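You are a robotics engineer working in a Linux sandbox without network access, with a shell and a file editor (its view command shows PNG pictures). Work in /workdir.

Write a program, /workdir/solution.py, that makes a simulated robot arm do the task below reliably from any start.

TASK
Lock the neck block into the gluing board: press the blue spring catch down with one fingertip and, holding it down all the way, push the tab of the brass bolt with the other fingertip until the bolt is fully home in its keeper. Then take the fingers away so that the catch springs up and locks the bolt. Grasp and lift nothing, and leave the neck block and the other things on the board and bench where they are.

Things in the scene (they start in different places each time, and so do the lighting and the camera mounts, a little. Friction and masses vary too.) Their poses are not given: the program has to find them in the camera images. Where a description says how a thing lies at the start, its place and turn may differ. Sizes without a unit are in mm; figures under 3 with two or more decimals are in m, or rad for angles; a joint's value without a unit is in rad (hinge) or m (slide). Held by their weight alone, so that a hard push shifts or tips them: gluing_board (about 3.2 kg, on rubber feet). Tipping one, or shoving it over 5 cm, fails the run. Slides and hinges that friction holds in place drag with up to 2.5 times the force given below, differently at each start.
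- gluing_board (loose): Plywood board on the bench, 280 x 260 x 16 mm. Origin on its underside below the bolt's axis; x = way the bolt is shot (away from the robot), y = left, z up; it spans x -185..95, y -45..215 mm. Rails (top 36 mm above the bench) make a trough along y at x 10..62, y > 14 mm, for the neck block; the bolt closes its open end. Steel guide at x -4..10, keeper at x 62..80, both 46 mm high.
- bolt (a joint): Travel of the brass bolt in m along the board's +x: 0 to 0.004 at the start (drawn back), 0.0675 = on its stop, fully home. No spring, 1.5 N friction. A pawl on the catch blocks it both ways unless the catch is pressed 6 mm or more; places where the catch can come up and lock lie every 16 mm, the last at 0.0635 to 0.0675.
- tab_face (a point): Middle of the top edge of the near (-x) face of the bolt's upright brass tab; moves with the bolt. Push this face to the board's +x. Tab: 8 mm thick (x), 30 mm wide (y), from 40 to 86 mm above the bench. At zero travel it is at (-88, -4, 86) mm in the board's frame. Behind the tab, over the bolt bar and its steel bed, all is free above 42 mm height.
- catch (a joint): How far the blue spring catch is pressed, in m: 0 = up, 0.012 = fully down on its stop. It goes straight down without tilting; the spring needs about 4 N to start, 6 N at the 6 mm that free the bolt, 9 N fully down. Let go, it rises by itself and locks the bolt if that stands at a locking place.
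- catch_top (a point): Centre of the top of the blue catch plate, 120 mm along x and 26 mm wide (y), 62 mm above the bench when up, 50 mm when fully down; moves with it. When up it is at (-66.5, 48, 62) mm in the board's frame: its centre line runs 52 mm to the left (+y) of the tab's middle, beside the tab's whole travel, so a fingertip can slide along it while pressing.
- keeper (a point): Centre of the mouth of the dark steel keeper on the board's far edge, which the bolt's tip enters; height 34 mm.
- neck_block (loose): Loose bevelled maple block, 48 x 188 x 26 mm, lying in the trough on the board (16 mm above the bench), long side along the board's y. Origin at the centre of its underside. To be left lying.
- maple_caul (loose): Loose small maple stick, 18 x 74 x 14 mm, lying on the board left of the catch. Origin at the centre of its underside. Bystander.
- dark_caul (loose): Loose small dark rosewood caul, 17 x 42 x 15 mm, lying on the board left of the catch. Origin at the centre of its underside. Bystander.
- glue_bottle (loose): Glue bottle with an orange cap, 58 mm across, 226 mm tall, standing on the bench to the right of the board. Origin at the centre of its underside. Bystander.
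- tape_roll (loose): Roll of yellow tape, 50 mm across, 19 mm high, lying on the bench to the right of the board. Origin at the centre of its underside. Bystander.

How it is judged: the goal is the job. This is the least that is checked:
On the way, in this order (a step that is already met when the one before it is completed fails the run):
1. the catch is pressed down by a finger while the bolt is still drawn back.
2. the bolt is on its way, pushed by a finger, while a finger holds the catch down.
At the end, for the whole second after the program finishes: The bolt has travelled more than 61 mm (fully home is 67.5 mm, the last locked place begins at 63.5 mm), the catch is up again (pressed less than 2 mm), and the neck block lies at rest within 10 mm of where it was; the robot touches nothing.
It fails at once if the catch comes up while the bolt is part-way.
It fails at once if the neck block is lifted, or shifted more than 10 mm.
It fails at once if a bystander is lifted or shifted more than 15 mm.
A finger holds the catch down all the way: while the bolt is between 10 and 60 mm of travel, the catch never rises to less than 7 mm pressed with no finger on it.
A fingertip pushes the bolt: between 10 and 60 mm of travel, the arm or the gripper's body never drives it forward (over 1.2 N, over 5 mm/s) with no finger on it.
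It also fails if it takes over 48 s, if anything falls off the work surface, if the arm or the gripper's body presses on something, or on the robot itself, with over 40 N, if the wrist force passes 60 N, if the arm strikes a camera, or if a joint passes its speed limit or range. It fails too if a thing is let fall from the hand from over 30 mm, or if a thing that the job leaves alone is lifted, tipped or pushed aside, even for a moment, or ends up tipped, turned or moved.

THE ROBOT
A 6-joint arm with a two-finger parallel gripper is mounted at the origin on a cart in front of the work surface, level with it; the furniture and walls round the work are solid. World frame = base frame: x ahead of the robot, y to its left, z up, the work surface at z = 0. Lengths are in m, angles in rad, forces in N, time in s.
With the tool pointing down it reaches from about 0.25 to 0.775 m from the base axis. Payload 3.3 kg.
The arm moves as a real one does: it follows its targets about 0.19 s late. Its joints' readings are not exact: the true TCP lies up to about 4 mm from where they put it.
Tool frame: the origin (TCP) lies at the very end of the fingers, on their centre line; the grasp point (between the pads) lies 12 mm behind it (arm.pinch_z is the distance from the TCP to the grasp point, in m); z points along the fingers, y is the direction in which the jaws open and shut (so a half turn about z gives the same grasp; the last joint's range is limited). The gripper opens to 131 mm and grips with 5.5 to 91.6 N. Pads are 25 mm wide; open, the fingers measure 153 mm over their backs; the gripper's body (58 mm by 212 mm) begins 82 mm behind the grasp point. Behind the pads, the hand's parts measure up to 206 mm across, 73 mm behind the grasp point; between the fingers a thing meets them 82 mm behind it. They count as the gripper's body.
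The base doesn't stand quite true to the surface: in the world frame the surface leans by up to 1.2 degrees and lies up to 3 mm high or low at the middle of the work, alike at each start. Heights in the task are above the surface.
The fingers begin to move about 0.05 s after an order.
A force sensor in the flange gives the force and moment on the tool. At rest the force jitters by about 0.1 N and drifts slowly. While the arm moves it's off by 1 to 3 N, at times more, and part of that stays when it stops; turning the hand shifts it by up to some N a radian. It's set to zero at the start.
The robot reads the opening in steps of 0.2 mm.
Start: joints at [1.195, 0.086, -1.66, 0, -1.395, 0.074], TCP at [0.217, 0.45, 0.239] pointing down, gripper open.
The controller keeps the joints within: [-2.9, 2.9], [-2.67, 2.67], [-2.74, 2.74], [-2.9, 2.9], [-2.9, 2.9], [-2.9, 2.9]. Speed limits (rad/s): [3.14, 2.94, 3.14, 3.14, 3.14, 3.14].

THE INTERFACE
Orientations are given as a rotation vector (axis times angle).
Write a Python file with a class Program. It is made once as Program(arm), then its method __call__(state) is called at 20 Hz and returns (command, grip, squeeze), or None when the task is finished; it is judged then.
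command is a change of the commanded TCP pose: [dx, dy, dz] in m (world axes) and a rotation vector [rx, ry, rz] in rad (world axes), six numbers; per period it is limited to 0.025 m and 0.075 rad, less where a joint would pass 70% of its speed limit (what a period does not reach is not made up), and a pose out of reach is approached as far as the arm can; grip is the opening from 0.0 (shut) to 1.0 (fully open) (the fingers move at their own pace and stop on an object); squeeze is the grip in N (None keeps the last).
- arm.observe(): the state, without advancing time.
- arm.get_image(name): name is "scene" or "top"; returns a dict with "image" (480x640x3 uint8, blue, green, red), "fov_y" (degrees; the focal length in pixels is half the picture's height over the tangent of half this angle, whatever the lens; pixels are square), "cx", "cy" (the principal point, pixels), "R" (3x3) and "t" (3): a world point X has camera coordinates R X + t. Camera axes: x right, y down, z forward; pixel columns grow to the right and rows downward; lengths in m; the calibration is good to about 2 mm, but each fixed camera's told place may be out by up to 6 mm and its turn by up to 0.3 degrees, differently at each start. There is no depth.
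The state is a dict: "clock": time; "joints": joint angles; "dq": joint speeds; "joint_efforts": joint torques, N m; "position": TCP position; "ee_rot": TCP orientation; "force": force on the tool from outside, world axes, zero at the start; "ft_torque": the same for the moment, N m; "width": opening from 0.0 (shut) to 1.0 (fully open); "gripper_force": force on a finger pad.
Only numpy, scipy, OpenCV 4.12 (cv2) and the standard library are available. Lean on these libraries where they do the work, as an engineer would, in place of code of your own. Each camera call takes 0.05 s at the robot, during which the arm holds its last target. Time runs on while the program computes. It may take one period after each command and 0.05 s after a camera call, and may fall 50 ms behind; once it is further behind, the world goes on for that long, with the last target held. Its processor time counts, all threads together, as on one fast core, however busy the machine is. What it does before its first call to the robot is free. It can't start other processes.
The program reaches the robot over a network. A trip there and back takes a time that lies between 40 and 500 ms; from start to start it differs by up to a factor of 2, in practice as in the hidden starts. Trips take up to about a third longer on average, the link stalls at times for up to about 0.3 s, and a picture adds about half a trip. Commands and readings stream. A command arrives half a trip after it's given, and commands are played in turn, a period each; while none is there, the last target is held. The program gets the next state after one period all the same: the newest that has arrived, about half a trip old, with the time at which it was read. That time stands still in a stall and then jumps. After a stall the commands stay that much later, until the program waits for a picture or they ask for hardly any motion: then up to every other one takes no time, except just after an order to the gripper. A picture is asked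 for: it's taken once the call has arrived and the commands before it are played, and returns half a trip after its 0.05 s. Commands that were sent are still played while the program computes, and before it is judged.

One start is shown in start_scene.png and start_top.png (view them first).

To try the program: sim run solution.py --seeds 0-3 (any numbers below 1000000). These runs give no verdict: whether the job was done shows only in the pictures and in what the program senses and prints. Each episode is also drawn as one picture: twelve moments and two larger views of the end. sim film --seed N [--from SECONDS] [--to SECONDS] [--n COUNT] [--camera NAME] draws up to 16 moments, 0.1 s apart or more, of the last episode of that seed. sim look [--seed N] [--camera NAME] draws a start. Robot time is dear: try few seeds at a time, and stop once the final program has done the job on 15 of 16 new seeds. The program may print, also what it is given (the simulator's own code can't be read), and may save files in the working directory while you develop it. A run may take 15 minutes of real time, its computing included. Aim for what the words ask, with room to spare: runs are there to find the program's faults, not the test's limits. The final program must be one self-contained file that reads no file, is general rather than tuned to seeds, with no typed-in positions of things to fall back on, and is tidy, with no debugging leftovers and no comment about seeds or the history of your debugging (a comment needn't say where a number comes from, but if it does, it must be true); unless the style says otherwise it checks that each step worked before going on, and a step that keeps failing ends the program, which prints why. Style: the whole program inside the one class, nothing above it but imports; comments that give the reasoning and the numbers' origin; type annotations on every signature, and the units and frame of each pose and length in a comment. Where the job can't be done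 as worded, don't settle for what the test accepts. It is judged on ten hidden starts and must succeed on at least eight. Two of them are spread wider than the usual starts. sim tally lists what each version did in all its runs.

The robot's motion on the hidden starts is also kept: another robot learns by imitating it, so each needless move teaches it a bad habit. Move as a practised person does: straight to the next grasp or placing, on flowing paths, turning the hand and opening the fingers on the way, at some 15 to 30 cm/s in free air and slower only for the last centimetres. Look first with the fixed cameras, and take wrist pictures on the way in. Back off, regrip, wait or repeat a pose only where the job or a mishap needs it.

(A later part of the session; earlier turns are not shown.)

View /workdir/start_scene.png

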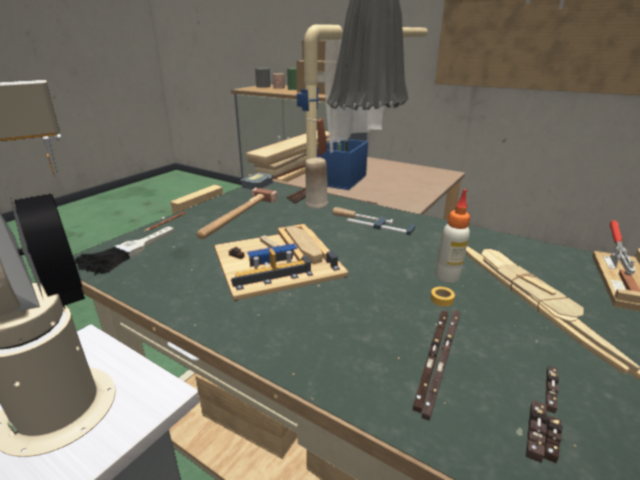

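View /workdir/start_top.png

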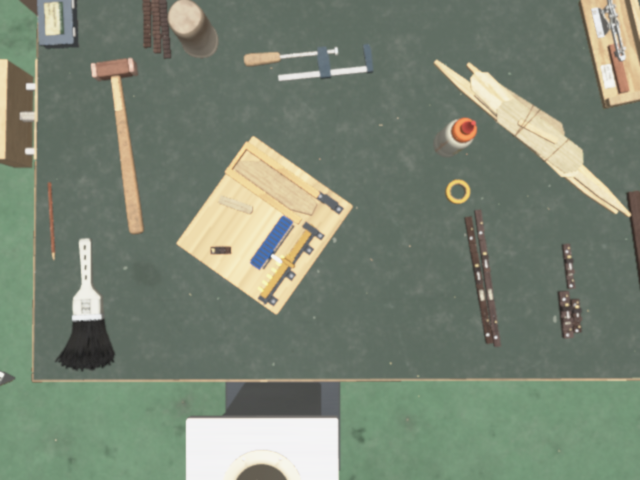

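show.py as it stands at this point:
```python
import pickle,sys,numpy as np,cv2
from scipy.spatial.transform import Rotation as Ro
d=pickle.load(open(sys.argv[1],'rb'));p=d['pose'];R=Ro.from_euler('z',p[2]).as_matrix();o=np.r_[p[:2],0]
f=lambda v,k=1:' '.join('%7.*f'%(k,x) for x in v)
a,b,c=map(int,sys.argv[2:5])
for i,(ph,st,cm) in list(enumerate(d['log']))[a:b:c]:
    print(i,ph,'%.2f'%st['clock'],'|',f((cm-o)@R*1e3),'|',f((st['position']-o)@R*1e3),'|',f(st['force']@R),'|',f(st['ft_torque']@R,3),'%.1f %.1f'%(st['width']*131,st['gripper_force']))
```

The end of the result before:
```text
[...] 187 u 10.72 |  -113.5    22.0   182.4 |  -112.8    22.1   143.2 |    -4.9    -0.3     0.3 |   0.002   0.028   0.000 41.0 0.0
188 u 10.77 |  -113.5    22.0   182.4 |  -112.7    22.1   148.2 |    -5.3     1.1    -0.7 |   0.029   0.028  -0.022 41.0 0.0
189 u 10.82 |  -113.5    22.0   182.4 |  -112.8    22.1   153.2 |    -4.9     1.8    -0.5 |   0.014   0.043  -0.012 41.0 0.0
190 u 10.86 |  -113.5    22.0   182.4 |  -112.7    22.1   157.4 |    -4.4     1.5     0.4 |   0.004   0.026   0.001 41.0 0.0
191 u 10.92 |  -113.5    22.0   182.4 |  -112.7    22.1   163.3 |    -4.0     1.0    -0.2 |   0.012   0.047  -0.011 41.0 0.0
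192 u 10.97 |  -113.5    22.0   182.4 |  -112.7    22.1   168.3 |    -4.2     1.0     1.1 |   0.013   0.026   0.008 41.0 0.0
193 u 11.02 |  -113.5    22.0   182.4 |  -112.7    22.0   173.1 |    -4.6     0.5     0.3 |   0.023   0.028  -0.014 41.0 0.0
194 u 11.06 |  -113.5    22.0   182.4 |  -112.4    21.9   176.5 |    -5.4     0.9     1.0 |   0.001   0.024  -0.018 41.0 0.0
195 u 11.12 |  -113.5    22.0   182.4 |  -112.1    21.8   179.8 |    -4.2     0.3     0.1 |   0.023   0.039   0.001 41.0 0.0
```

```bash
cd /workdir; python3 - <<'E'
import pickle,cv2,numpy as np
d=pickle.load(open('data/explore.pkl','rb'));I=[c['image'] for c in d['im']]
def crop(im,x,y): return cv2.resize(im[y-100:y+100,x-100:x+100],None,fx=4,fy=4,interpolation=cv2.INTER_CUBIC)
cv2.imwrite('pics/z.png',np.vstack([np.hstack([crop(I[i],295,245),crop(I[i+1],285,215)]) for i in(0,2)]))
E
```

View /workdir/pics/z.png

View /workdir/pics/film_7_1.png

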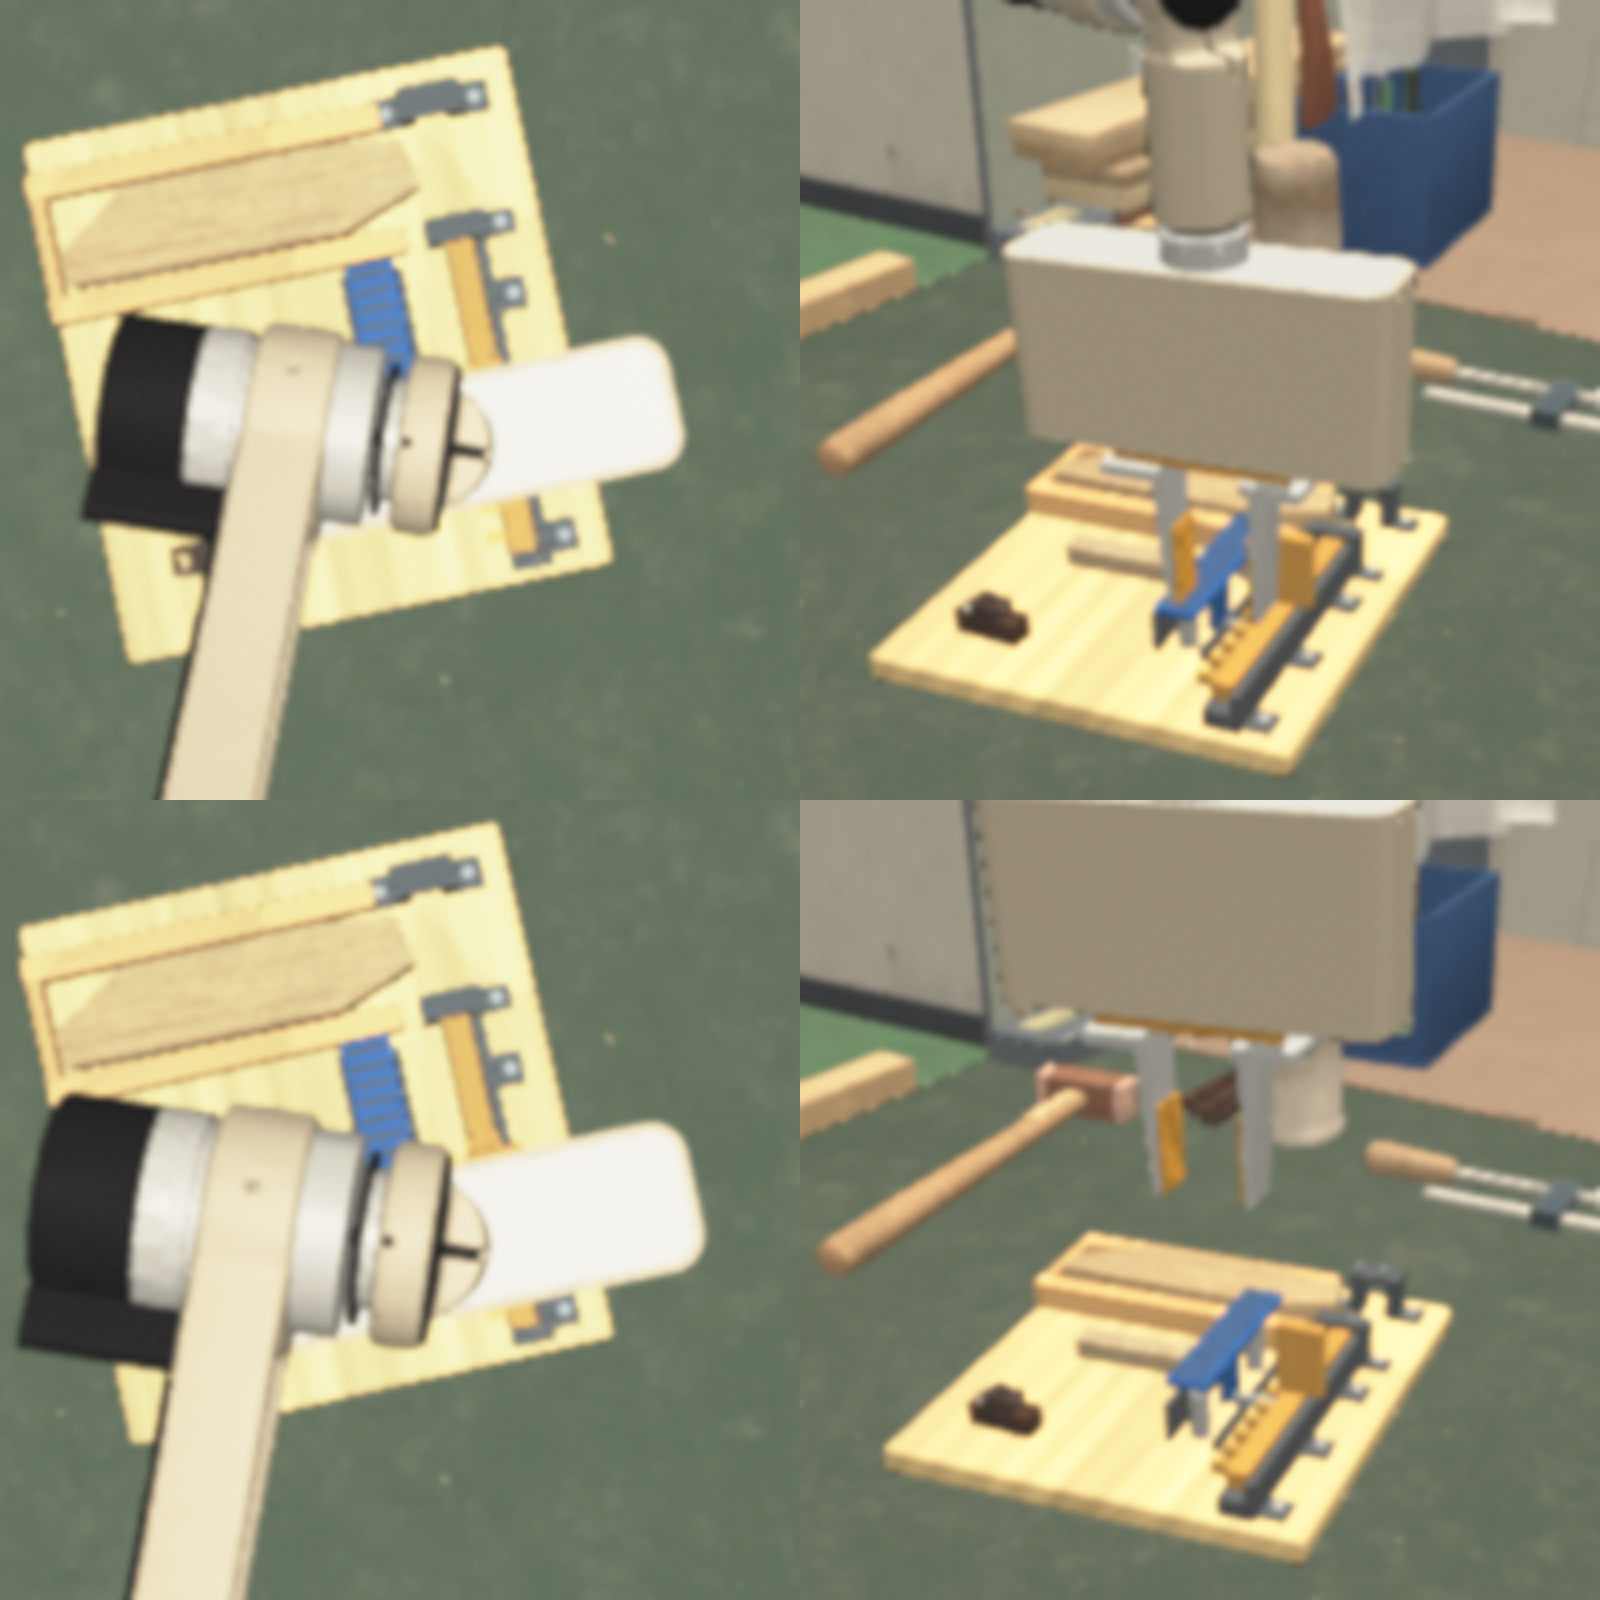

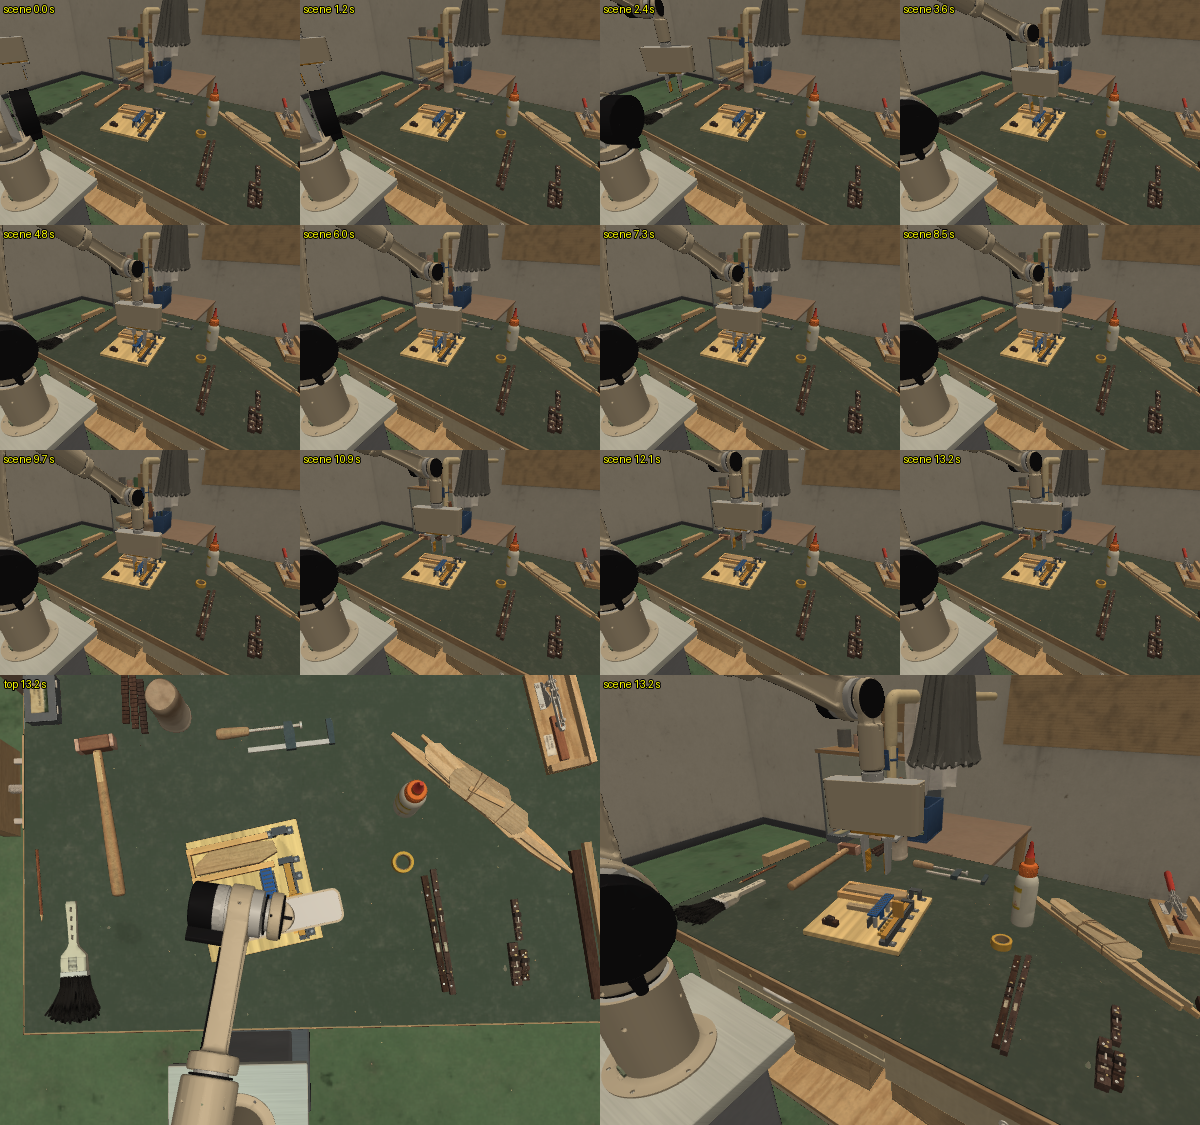

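```bash
cd /workdir; python3 - <<'E'
import pickle,numpy as np
from scipy.spatial.transform import Rotation as Ro
d=pickle.load(open('data/explore.pkl','rb'))
print([round(l[1]['gripper_force'],3) for l in d['log'][80:120]])
print([round(l[1]['gripper_force'],3) for l in d['log'][0:30]])
for i in (60,70,90,115,130,147,160,190): print(np.degrees((Ro.from_rotvec(d['log'][i][1]['ee_rot'])*Ro.from_euler('xz',[np.pi,d['pose'][2]]).inv()).as_rotvec()).round(2), d['log'][i][1]['joints'].round(2))
s=open('explore.py').read()
a=s.index("        s.ph='d'")
s=s[:a].replace('.041/','.045/')+'''        s.ph='d'
        while s.p[2]>.04 and s.st['gripper_force']<.5:
            yield s.go(s.p-up*.0007)
        z=s.st['position'][2]-.0088
        s.ph='h'
        for i in range(8):
            p=s.p.copy();p[2]=max(z,p[2]-.0007);yield s.go(p)
        s.ph='s';q=s.p.copy();n=0;G=[]
        while (s.p-q)@ex<.092:
            n+=1;G.append(s.st['gripper_force'])
            if n>45 and G[-1]>np.median(G[-15:])+1:break
            yield s.go(s.p+ex*(min(.0015,n*.0003) if (s.p-q)@ex<.070 else .00025))
        s.ph='b';p=s.p+ex*((s.st['position']-s.p)@ex-.002)
        yield s.go(p)
        s.ph='u'
        for i in range(20): yield s.go(s.p+up*min(.0005*(i+1),.005))
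        for i in range(8): yield s.go(s.p)
        s.im+=[s.arm.get_image(n) for n in('top','scene')]
'''
open('explore.py','w').write(s)
E
sim run explore.py --seeds 1; python3 show.py data/explore.pkl 76 240 1
```

```text
[0.0, 0.0, 0.0, 0.0, 0.0, 0.0, 0.0, 0.0, 0.0, 0.0, 0.0, 0.825, 1.709, 1.786, 1.876, 1.996, 2.104, 2.211, 2.297, 2.4, 2.502, 2.603, 2.717, 2.814, 2.893, 3.004, 3.099, 3.178, 3.274, 3.385, 3.481, 3.576, 3.656, 3.768, 3.863, 3.959, 4.039, 7.805, 9.862, 11.437]
[0.0, 0.0, 0.0, 0.0, 0.0, 0.0, 0.0, 0.0, 0.0, 0.0, 0.0, 0.0, 0.0, 0.0, 0.0, 0.0, 0.0, 0.0, 0.0, 0.0, 0.0, 0.0, 0.0, 0.0, 0.0, 0.0, 0.0, 0.0, 0.0, 0.0]
[-0.   -0.03 -0.12] [-0.14  0.16 -1.87  0.   -1.11 -0.33]
[-0.04 -0.28  0.04] [-0.16  0.22 -1.87  0.   -1.05 -0.35]
[-0.   -0.05  0.01] [-0.16  0.23 -1.88  0.   -1.02 -0.35]
[ 0.   -0.03  0.01] [-0.16  0.25 -1.89  0.   -1.   -0.35]
[0.02 0.02 0.04] [-0.16  0.25 -1.89  0.   -1.   -0.35]
[ 0.11  0.69 -0.19] [-0.16  0.28 -1.86 -0.   -1.02 -0.34]
[-0.04 -0.27  0.  ] [-0.16  0.25 -1.89  0.   -0.99 -0.35]
[-0.   -0.05  0.01] [-0.16  0.13 -1.79  0.   -1.22 -0.35]
seed 1: ran (14.02 s)
  peaks (forces smoothed over 0.04 s; joint_speed as a share of its limit): {'wrist_N': 22.59, 'joint_speed': 0.23}
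seed 1 drawn, picture: /workdir/pics/film_8_1.png
1 run
76 d 4.43 |  -112.0    22.0    65.4 |  -111.5    22.1    72.5 |    -5.0     0.2    -0.1 |   0.007   0.036  -0.006 45.1 0.0
77 d 4.47 |  -112.0    22.0    64.7 |  -111.6    22.1    71.8 |    -5.0    -0.0     0.0 |   0.014   0.030  -0.024 45.1 0.0
78 d 4.53 |  -112.0    22.0    64.0 |  -111.6    22.1    70.9 |    -4.5     0.2    -0.2 |   0.003   0.036  -0.023 45.1 0.0
79 d 4.58 |  -112.0    22.0    63.3 |  -111.7    22.1    70.1 |    -4.4     0.2     0.4 |   0.005   0.023  -0.023 45.1 0.0
80 d 4.63 |  -112.0    22.0    62.6 |  -111.7    22.1    69.4 |    -4.1     0.2     0.3 |  -0.009   0.021  -0.014 45.1 0.0
81 d 4.68 |  -112.0    22.0    61.9 |  -111.8    22.1    68.7 |    -4.6     0.3     0.1 |   0.011   0.026  -0.020 45.1 0.0
82 d 4.73 |  -112.0    22.0    61.2 |  -111.8    22.1    68.0 |    -4.4     0.6     0.4 |   0.006   0.028  -0.013 45.1 0.0
83 d 4.78 |  -112.0    22.0    60.5 |  -111.8    22.1    67.2 |    -4.5     0.6     0.3 |   0.024   0.014  -0.013 45.1 0.0
84 d 4.82 |  -112.0    22.0    59.8 |  -111.8    22.1    66.7 |    -4.1     0.8     0.4 |   0.004   0.013  -0.010 45.1 0.0
85 h 4.88 |  -112.0    22.0    59.1 |  -111.8    22.1    65.9 |    -4.8     0.4     4.3 |   0.182   0.136  -0.000 45.1 1.8
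86 h 4.93 |  -112.0    22.0    58.4 |  -111.8    22.1    65.4 |    -5.8     0.9     4.5 |   0.249   0.278   0.025 45.1 1.9
87 h 4.98 |  -112.0    22.0    57.7 |  -111.8    22.1    64.7 |    -6.2     0.2     5.0 |   0.291   0.313   0.011 45.1 2.0
88 h 5.03 |  -112.0    22.0    57.1 |  -111.8    22.1    64.1 |    -5.6     0.9     4.9 |   0.335   0.299   0.029 45.1 2.1
89 h 5.08 |  -112.0    22.0    57.1 |  -111.8    22.1    63.4 |    -5.9     1.5     5.0 |   0.375   0.312   0.001 45.1 2.3
90 h 5.12 |  -112.0    22.0    57.1 |  -111.8    22.1    62.6 |    -5.2     1.6     6.0 |   0.406   0.300   0.014 45.1 2.4
91 h 5.18 |  -112.0    22.0    57.1 |  -111.9    22.1    61.8 |    -5.6     2.2     6.5 |   0.459   0.322   0.032 45.1 2.6
92 h 5.22 |  -112.0    22.0    57.1 |  -111.8    22.1    61.2 |    -5.2     2.7     6.4 |   0.497   0.303   0.041 45.1 2.7
93 s 5.28 |  -111.7    22.0    57.1 |  -111.9    22.1    60.5 |    -5.2     2.4     6.3 |   0.519   0.316   0.023 45.1 2.8
94 s 5.33 |  -111.1    22.0    57.1 |  -111.8    22.1    59.8 |    -6.0     2.8     7.0 |   0.588   0.338   0.027 45.1 3.0
95 s 5.38 |  -110.2    22.0    57.1 |  -111.9    22.1    59.1 |    -5.8     2.5     6.8 |   0.612   0.317   0.017 45.1 3.1
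96 s 5.43 |  -109.0    22.0    57.1 |  -111.9    22.1    58.6 |    -5.7     2.1     6.9 |   0.627   0.307   0.010 45.1 3.2
97 s 5.48 |  -107.5    22.0    57.1 |  -111.9    22.1    58.2 |    -5.8     2.6     7.2 |   0.665   0.304   0.013 45.1 3.3
98 s 5.53 |  -106.0    22.0    57.1 |  -111.9    22.1    58.1 |    -5.7     2.4     7.5 |   0.656   0.310   0.011 45.1 3.3
99 s 5.58 |  -104.5    22.0    57.1 |  -111.9    22.1    57.9 |    -5.9     2.5     7.4 |   0.690   0.355   0.009 45.1 3.3
100 s 5.62 |  -103.0    22.0    57.1 |  -111.9    22.1    57.9 |    -6.1     2.7     7.6 |   0.688   0.318   0.022 45.1 3.3
101 s 5.67 |  -101.5    22.0    57.1 |  -111.9    22.1    57.7 |    -5.4     2.7     7.6 |   0.662   0.227   0.008 45.1 3.4
102 s 5.73 |  -100.0    22.0    57.1 |  -111.9    22.2    57.2 |    -4.5     2.5     8.1 |   0.597  -0.038  -0.023 45.1 3.5
103 s 5.78 |   -98.5    22.0    57.1 |  -112.0    22.2    56.6 |    -2.8     1.5     7.6 |   0.503  -0.347  -0.079 45.1 3.6
104 s 5.83 |   -97.0    22.0    57.1 |  -111.9    22.2    56.1 |    -5.4     2.4     7.9 |   0.754   0.159  -0.003 45.1 3.7
105 s 5.88 |   -95.5    22.0    57.1 |  -111.6    22.0    55.5 |   -11.5     4.3     7.9 |   1.057   1.506   0.156 45.1 3.8
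106 s 5.93 |   -94.0    22.0    57.1 |  -110.9    21.8    54.9 |   -11.9     3.4     8.1 |   0.784   1.571   0.183 45.1 3.9
107 s 5.97 |   -92.5    22.0    57.1 |  -110.0    21.4    54.7 |   -13.2     2.9     8.0 |   0.724   1.621   0.175 45.1 4.0
108 s 6.03 |   -91.0    22.0    57.1 |  -108.8    21.0    54.6 |   -12.2     2.1     8.0 |   0.682   1.648   0.188 45.1 4.0
109 s 6.08 |   -89.5    22.0    57.1 |  -107.2    20.7    54.7 |   -11.4     1.2     8.7 |   0.488   1.692   0.208 45.1 4.0
110 s 6.13 |   -88.0    22.0    57.1 |  -105.7    20.5    54.7 |   -12.0     1.7     7.6 |   0.396   1.724   0.194 45.1 4.0
111 s 6.18 |   -86.5    22.0    57.1 |  -104.2    20.4    54.7 |   -12.7     1.0     7.9 |   0.350   1.720   0.193 45.1 4.0
112 s 6.22 |   -85.0    22.0    57.1 |  -103.0    20.3    54.8 |   -12.7     1.7     8.1 |   0.307   1.708   0.196 45.1 4.0
113 s 6.28 |   -83.5    22.0    57.1 |  -101.2    20.2    54.7 |   -12.9     1.1     7.4 |   0.285   1.727   0.194 45.1 4.0
114 s 6.33 |   -82.0    22.0    57.1 |   -99.8    20.2    54.7 |   -16.0     1.3     8.6 |   0.248   2.213   0.174 45.1 4.9
115 s 6.38 |   -80.5    22.0    57.1 |   -98.7    20.2    54.7 |   -15.4     0.1     9.7 |   0.097   2.124   0.139 45.1 5.1
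116 s 6.42 |   -79.0    22.0    57.1 |   -97.5    20.2    54.7 |   -14.1     1.5    10.2 |   0.236   2.140   0.169 45.1 5.1
117 s 6.48 |   -77.5    22.0    57.1 |   -95.8    20.2    54.7 |   -13.9     0.5     9.1 |   0.283   2.120   0.135 45.1 5.1
118 s 6.53 |   -76.0    22.0    57.1 |   -94.3    20.2    54.7 |   -13.9     1.1     9.8 |   0.289   2.124   0.136 45.1 5.1
119 s 6.58 |   -74.5    22.0    57.1 |   -92.8    20.2    54.7 |   -14.3     1.5    10.2 |   0.316   2.121   0.151 45.1 5.1
120 s 6.63 |   -73.0    22.0    57.1 |   -91.3    20.2    54.7 |   -13.7     1.1    10.3 |   0.338   2.115   0.150 45.1 5.1
121 s 6.67 |   -71.5    22.0    57.1 |   -90.0    20.2    54.7 |   -14.7     1.3    10.4 |   0.352   2.123   0.169 45.1 5.1
122 s 6.73 |   -70.0    22.0    57.1 |   -88.3    20.2    54.7 |   -14.8     0.6    10.2 |   0.346   2.114   0.141 45.1 5.1
123 s 6.78 |   -68.5    22.0    57.1 |   -86.8    20.2    54.7 |   -14.8     1.7     9.9 |   0.354   2.113   0.147 45.1 5.1
124 s 6.83 |   -67.0    22.0    57.1 |   -85.3    20.2    54.7 |   -14.5     2.2     8.9 |   0.377   2.130   0.158 45.1 5.1
125 s 6.88 |   -65.5    22.0    57.1 |   -83.8    20.2    54.7 |   -14.0     1.7     9.4 |   0.372   2.128   0.155 45.1 5.1
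126 s 6.93 |   -64.0    22.0    57.1 |   -82.3    20.2    54.7 |   -14.5     1.7     9.6 |   0.367   2.141   0.149 45.1 5.1
127 s 6.97 |   -62.5    22.0    57.1 |   -81.0    20.2    54.7 |   -14.2     2.0    10.2 |   0.368   2.127   0.160 45.1 5.1
128 s 7.03 |   -61.0    22.0    57.1 |   -79.3    20.2    54.7 |   -13.9     1.1     9.5 |   0.390   2.135   0.152 45.1 5.1
129 s 7.07 |   -59.5    22.0    57.1 |   -78.3    20.2    54.7 |   -14.3     0.4     9.7 |   0.386   2.141   0.122 45.1 5.1
130 s 7.13 |   -58.0    22.0    57.1 |   -76.3    20.1    54.7 |   -15.1     2.0    10.5 |   0.399   2.125   0.137 45.1 5.1
131 s 7.18 |   -56.5    22.0    57.1 |   -74.8    20.1    54.7 |   -15.4     1.9     9.0 |   0.410   2.147   0.140 44.9 5.1
132 s 7.23 |   -55.0    22.0    57.1 |   -73.3    20.1    54.7 |   -14.7     1.1     9.3 |   0.427   2.129   0.146 44.9 5.1
133 s 7.28 |   -53.5    22.0    57.1 |   -71.8    20.1    54.7 |   -14.9     0.9     9.5 |   0.444   2.125   0.152 44.9 5.1
134 s 7.33 |   -52.0    22.0    57.1 |   -70.3    20.1    54.7 |   -15.1     1.7    10.2 |   0.439   2.138   0.151 44.9 5.1
135 s 7.38 |   -50.5    22.0    57.1 |   -68.8    20.1    54.6 |   -15.1     1.0    10.0 |   0.438   2.128   0.132 44.9 5.1
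136 s 7.43 |   -49.0    22.0    57.1 |   -67.3    20.1    54.7 |   -14.8     1.7     9.6 |   0.428   2.135   0.155 44.9 5.1
137 s 7.47 |   -47.5    22.0    57.1 |   -66.1    20.1    54.6 |   -15.1     1.9    10.0 |   0.449   2.137   0.156 44.9 5.1
138 s 7.53 |   -46.0    22.0    57.1 |   -64.3    20.1    54.7 |   -15.1     1.7     9.3 |   0.431   2.149   0.157 44.9 5.1
139 s 7.58 |   -44.5    22.0    57.1 |   -63.1    20.1    54.6 |   -15.0     1.7     9.8 |   0.447   2.157   0.160 44.9 5.1
140 s 7.63 |   -43.0    22.0    57.1 |   -61.4    20.0    54.6 |   -14.2     1.6     9.3 |   0.459   2.154   0.154 44.9 5.1
141 s 7.67 |   -41.5    22.0    57.1 |   -60.4    20.0    54.6 |   -14.4     0.6     9.3 |   0.427   2.146   0.160 44.9 5.1
142 s 7.73 |   -41.3    22.0    57.1 |   -58.4    20.0    54.6 |   -14.4     1.5    10.3 |   0.463   2.142   0.162 44.9 5.1
143 s 7.78 |   -41.0    22.0    57.1 |   -57.1    20.0    54.6 |   -14.3     1.4    10.4 |   0.444   2.134   0.159 44.9 5.1
144 s 7.83 |   -40.8    22.0    57.1 |   -55.4    20.0    54.6 |   -15.1     2.3    10.0 |   0.457   2.144   0.161 44.9 5.1
145 s 7.88 |   -40.5    22.0    57.1 |   -53.9    20.0    54.6 |   -14.3     1.6     9.1 |   0.468   2.153   0.161 44.9 5.1
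146 s 7.93 |   -40.3    22.0    57.1 |   -52.4    20.0    54.6 |   -14.7     1.0     9.6 |   0.452   2.144   0.146 44.9 5.1
147 s 7.98 |   -40.0    22.0    57.1 |   -50.9    20.0    54.6 |   -14.2     1.3    10.4 |   0.473   2.143   0.146 44.9 5.1
148 s 8.03 |   -39.8    22.0    57.1 |   -49.4    20.0    54.6 |   -14.5     2.0     9.5 |   0.477   2.145   0.144 44.9 5.1
149 s 8.08 |   -39.5    22.0    57.1 |   -48.2    19.9    54.5 |   -14.5     2.0    10.0 |   0.441   2.140   0.154 44.9 5.1
150 s 8.12 |   -39.3    22.0    57.1 |   -47.4    19.9    54.5 |   -13.9     1.5     9.9 |   0.416   2.118   0.147 44.9 5.1
151 s 8.18 |   -39.0    22.0    57.1 |   -46.7    19.9    54.5 |   -14.0     1.7    10.2 |   0.411   2.132   0.163 44.9 5.1
152 s 8.23 |   -38.8    22.0    57.1 |   -46.1    19.9    54.5 |   -14.2     2.3     9.3 |   0.406   2.135   0.155 44.9 5.1
153 s 8.28 |   -38.5    22.0    57.1 |   -45.8    19.9    54.5 |   -14.9     1.8     9.6 |   0.387   2.130   0.160 44.9 5.1
154 s 8.32 |   -38.3    22.0    57.1 |   -45.5    19.9    54.5 |   -14.6     1.6     9.4 |   0.394   2.148   0.161 44.9 5.1
155 s 8.38 |   -38.0    22.0    57.1 |   -45.2    19.9    54.5 |   -14.7     1.4     9.7 |   0.415   2.134   0.162 44.9 5.1
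156 s 8.43 |   -37.8    22.0    57.1 |   -44.9    19.9    54.5 |   -14.6     1.8     9.0 |   0.411   2.156   0.165 44.9 5.1
157 s 8.48 |   -37.5    22.0    57.1 |   -44.7    19.9    54.6 |   -14.6     1.7     9.1 |   0.416   2.133   0.153 44.9 5.1
158 s 8.53 |   -37.3    22.0    57.1 |   -44.4    19.9    54.6 |   -15.0     1.7     9.3 |   0.423   2.136   0.152 44.9 5.1
159 s 8.58 |   -37.0    22.0    57.1 |   -44.1    19.9    54.5 |   -14.8     1.8     9.1 |   0.435   2.137   0.153 44.9 5.1
160 s 8.63 |   -36.8    22.0    57.1 |   -43.9    19.9    54.6 |   -15.0     2.0     9.6 |   0.439   2.140   0.164 44.9 5.1
161 s 8.68 |   -36.5    22.0    57.1 |   -43.6    19.9    54.6 |   -14.9     1.7     9.2 |   0.426   2.144   0.158 44.9 5.1
162 s 8.73 |   -36.3    22.0    57.1 |   -43.4    19.9    54.5 |   -14.6     1.6     9.0 |   0.446   2.137   0.162 44.9 5.1
163 s 8.78 |   -36.0    22.0    57.1 |   -43.2    19.9    54.5 |   -14.7     1.9     9.0 |   0.443   2.146   0.161 44.9 5.1
164 s 8.83 |   -35.8    22.0    57.1 |   -42.9    19.9    54.6 |   -15.0     1.8     9.6 |   0.442   2.135   0.152 44.9 5.1
165 s 8.88 |   -35.5    22.0    57.1 |   -42.6    19.9    54.6 |   -15.1     1.8     9.6 |   0.446   2.151   0.159 44.9 5.1
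166 s 8.93 |   -35.3    22.0    57.1 |   -42.4    19.9    54.5 |   -15.2     1.9     9.1 |   0.461   2.160   0.171 44.9 5.1
167 s 8.98 |   -35.0    22.0    57.1 |   -42.1    19.9    54.6 |   -15.0     2.1     9.1 |   0.451   2.152   0.168 44.9 5.1
168 s 9.03 |   -34.8    22.0    57.1 |   -41.9    19.9    54.6 |   -14.9     1.6     8.9 |   0.453   2.140   0.155 44.9 5.1
169 s 9.08 |   -34.5    22.0    57.1 |   -41.6    19.9    54.5 |   -14.5     1.5     9.1 |   0.453   2.135   0.162 44.9 5.1
170 s 9.13 |   -34.3    22.0    57.1 |   -41.4    19.9    54.5 |   -14.9     1.5     9.4 |   0.461   2.146   0.150 44.9 5.1
171 s 9.18 |   -34.0    22.0    57.1 |   -41.1    19.9    54.6 |   -14.4     1.4     9.5 |   0.467   2.138   0.153 44.9 5.1
172 s 9.23 |   -33.8    22.0    57.1 |   -40.9    19.9    54.5 |   -14.4     1.7     9.6 |   0.475   2.145   0.155 44.9 5.1
173 s 9.28 |   -33.5    22.0    57.1 |   -40.7    19.9    54.6 |   -14.7     2.0     9.1 |   0.467   2.151   0.151 44.9 5.1
174 s 9.33 |   -33.3    22.0    57.1 |   -40.4    19.9    54.5 |   -14.6     2.1     9.5 |   0.476   2.145   0.157 44.9 5.1
175 s 9.38 |   -33.0    22.0    57.1 |   -40.2    19.9    54.6 |   -15.0     1.5     9.4 |   0.469   2.139   0.161 44.9 5.1
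176 s 9.43 |   -32.8    22.0    57.1 |   -39.9    19.9    54.6 |   -14.9     2.0     9.0 |   0.469   2.139   0.153 44.9 5.1
177 s 9.48 |   -32.5    22.0    57.1 |   -39.6    19.9    54.6 |   -14.5     1.8     9.2 |   0.468   2.147   0.153 44.9 5.1
178 s 9.53 |   -32.3    22.0    57.1 |   -39.4    19.9    54.6 |   -14.8     1.9     9.2 |   0.476   2.133   0.161 44.9 5.1
179 s 9.58 |   -32.0    22.0    57.1 |   -39.1    19.9    54.6 |   -14.6     2.3     9.6 |   0.469   2.133   0.172 44.9 5.1
180 s 9.63 |   -31.8    22.0    57.1 |   -38.9    19.9    54.5 |   -14.5     2.0     9.4 |   0.479   2.140   0.154 44.9 5.1
181 s 9.68 |   -31.5    22.0    57.1 |   -38.6    19.9    54.5 |   -14.2     1.9     9.6 |   0.481   2.136   0.161 44.9 5.1
182 s 9.73 |   -31.3    22.0    57.1 |   -38.4    19.9    54.6 |   -14.3     2.1     9.9 |   0.493   2.144   0.164 44.9 5.1
183 s 9.78 |   -31.0    22.0    57.1 |   -38.2    19.9    54.6 |   -15.0     2.1     9.9 |   0.476   2.132   0.174 44.9 5.1
184 s 9.82 |   -30.8    22.0    57.1 |   -37.9    19.9    54.6 |   -14.8     2.0     9.8 |   0.470   2.143   0.170 44.9 5.1
185 s 9.88 |   -30.5    22.0    57.1 |   -37.6    19.9    54.5 |   -15.0     1.9     9.4 |   0.487   2.144   0.150 44.9 5.1
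186 s 9.93 |   -30.3    22.0    57.1 |   -37.4    19.9    54.5 |   -15.0     2.1     9.2 |   0.473   2.150   0.168 44.9 5.1
187 s 9.97 |   -30.0    22.0    57.1 |   -37.2    19.9    54.6 |   -15.3     1.8     8.8 |   0.484   2.151   0.155 44.9 5.1
188 s 10.03 |   -29.8    22.0    57.1 |   -36.9    19.9    54.5 |   -14.9     1.7     9.1 |   0.493   2.154   0.153 44.9 5.1
189 s 10.08 |   -29.5    22.0    57.1 |   -36.6    19.9    54.6 |   -14.4     1.5     9.3 |   0.481   2.150   0.148 44.9 5.1
190 s 10.13 |   -29.3    22.0    57.1 |   -36.4    19.9    54.5 |   -14.7     1.6     9.5 |   0.483   2.139   0.150 44.9 5.1
191 s 10.18 |   -29.0    22.0    57.1 |   -36.2    19.9    54.5 |   -14.4     1.7     9.5 |   0.478   2.139   0.157 44.9 5.1
192 s 10.23 |   -28.8    22.0    57.1 |   -35.9    19.9    54.5 |   -14.4     1.4     9.4 |   0.485   2.151   0.166 44.9 5.1
193 s 10.28 |   -28.5    22.0    57.1 |   -35.6    19.9    54.5 |   -14.2     1.2     9.1 |   0.482   2.150   0.162 44.9 5.1
194 s 10.33 |   -28.3    22.0    57.1 |   -35.4    19.9    54.5 |   -14.3     1.5     9.0 |   0.488   2.155   0.156 44.9 5.1
195 s 10.38 |   -28.0    22.0    57.1 |   -35.3    19.9    54.5 |   -15.7     1.0    10.2 |   0.320   2.406   0.123 44.9 5.8
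196 b 10.43 |   -37.3    22.0    57.1 |   -35.3    19.9    54.5 |   -16.9     1.2    11.3 |   0.353   2.626   0.107 44.9 6.2
197 u 10.48 |   -37.3    22.0    57.6 |   -35.3    19.9    54.5 |   -17.9     1.2    12.3 |   0.322   2.841   0.086 44.9 6.7
198 u 10.53 |   -37.3    22.0    58.6 |   -35.3    19.9    54.5 |   -19.0     1.3    12.7 |   0.292   2.992   0.068 44.9 7.2
199 u 10.58 |   -37.3    22.0    60.1 |   -35.3    19.9    54.5 |   -19.8     1.3    13.5 |   0.252   3.160   0.019 44.9 7.7
200 u 10.62 |   -37.3    22.0    62.1 |   -35.3    19.9    54.5 |   -20.5     1.2    13.8 |   0.234   3.346   0.008 44.9 8.1
201 u 10.68 |   -37.3    22.0    64.6 |   -35.3    19.9    54.5 |   -22.0     1.1    15.0 |   0.208   3.567  -0.025 44.9 8.7
202 u 10.72 |   -37.3    22.0    67.6 |   -35.3    19.9    54.5 |   -21.5     1.0    14.8 |   0.178   3.523  -0.031 44.9 8.7
203 u 10.78 |   -37.3    22.0    71.1 |   -35.4    20.0    54.5 |    -9.6    -2.5     9.7 |  -0.529   1.139   0.024 44.9 5.0
204 u 10.82 |   -37.3    22.0    75.1 |   -35.5    20.0    54.5 |    -7.1    -2.9     7.7 |  -0.587   0.654   0.048 44.9 4.2
205 u 10.88 |   -37.3    22.0    79.6 |   -35.6    20.0    54.9 |    -3.1    -4.5     7.7 |  -0.886  -0.184  -0.041 44.9 3.9
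206 u 10.93 |   -37.3    22.0    84.6 |   -35.6    20.1    56.1 |    -1.1    -5.2     6.9 |  -1.038  -0.673  -0.096 44.9 3.7
207 u 10.98 |   -37.3    22.0    89.6 |   -35.5    20.0    57.5 |    -4.4    -4.1     7.1 |  -0.805   0.061   0.001 44.9 3.4
208 u 11.03 |   -37.3    22.0    94.6 |   -35.5    20.0    58.9 |    -5.6    -3.8     6.0 |  -0.785   0.322   0.034 44.9 3.1
209 u 11.07 |   -37.3    22.0    99.6 |   -35.6    20.0    60.2 |    -3.2    -3.9     6.0 |  -0.860  -0.244  -0.022 44.9 2.9
210 u 11.13 |   -37.3    22.0   104.6 |   -36.0    20.2    62.3 |    -0.3    -1.8     3.8 |  -0.346  -0.818  -0.127 44.9 2.5
211 u 11.18 |   -37.3    22.0   109.6 |   -37.1    20.6    64.5 |    -0.7    -0.5     3.8 |  -0.131  -0.776  -0.117 44.9 2.0
212 u 11.22 |   -37.3    22.0   114.6 |   -38.6    21.0    66.8 |    -2.3    -0.4     0.1 |  -0.072  -0.233  -0.035 44.9 0.1
213 u 11.28 |   -37.3    22.0   119.6 |   -40.6    21.7    71.2 |    -5.0     0.7    -1.0 |   0.023   0.099  -0.026 45.1 0.0
214 u 11.33 |   -37.3    22.0   124.6 |   -40.7    21.7    76.2 |    -4.6     1.9    -0.3 |   0.020   0.046  -0.010 45.1 0.0
215 u 11.38 |   -37.3    22.0   129.6 |   -39.9    21.5    81.9 |    -4.1     0.6     0.4 |   0.000   0.009   0.001 45.1 0.0
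216 u 11.43 |   -37.3    22.0   134.6 |   -39.2    21.3    87.0 |    -4.4    -0.1    -1.4 |   0.013   0.018  -0.021 45.1 0.0
217 u 11.47 |   -37.3    22.0   134.6 |   -38.4    21.0    93.0 |    -3.6    -0.6    -1.2 |  -0.006   0.006  -0.029 45.1 0.0
218 u 11.53 |   -37.3    22.0   134.6 |   -37.9    20.9    99.6 |    -4.7    -0.9    -0.2 |   0.010   0.017  -0.015 45.1 0.0
219 u 11.57 |   -37.3    22.0   134.6 |   -37.8    20.9   103.2 |    -4.4     0.1    -0.7 |   0.015   0.037  -0.015 45.1 0.0
220 u 11.63 |   -37.3    22.0   134.6 |   -37.6    21.1   110.2 |    -5.6     0.1    -0.4 |   0.009   0.027  -0.026 45.1 0.0
221 u 11.67 |   -37.3    22.0   134.6 |   -37.5    21.3   113.6 |    -5.7    -0.9    -0.7 |   0.006   0.037  -0.016 45.1 0.0
222 u 11.72 |   -37.3    22.0   134.6 |   -37.4    21.5   119.5 |    -4.7    -0.4    -0.3 |   0.012   0.027  -0.015 45.1 0.0
223 u 11.78 |   -37.3    22.0   134.6 |   -37.2    21.7   124.4 |    -5.0     0.4    -0.4 |   0.026   0.042  -0.010 45.1 0.0
224 u 11.83 |   -37.3    22.0   134.6 |   -36.8    21.7   129.2 |    -4.6    -0.4     1.9 |  -0.008   0.015  -0.018 45.1 0.0
225 u 11.88 |   -37.3    22.0   134.6 |   -36.5    21.7   132.0 |    -4.4     0.7     0.8 |   0.026   0.008  -0.020 45.1 0.0
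```

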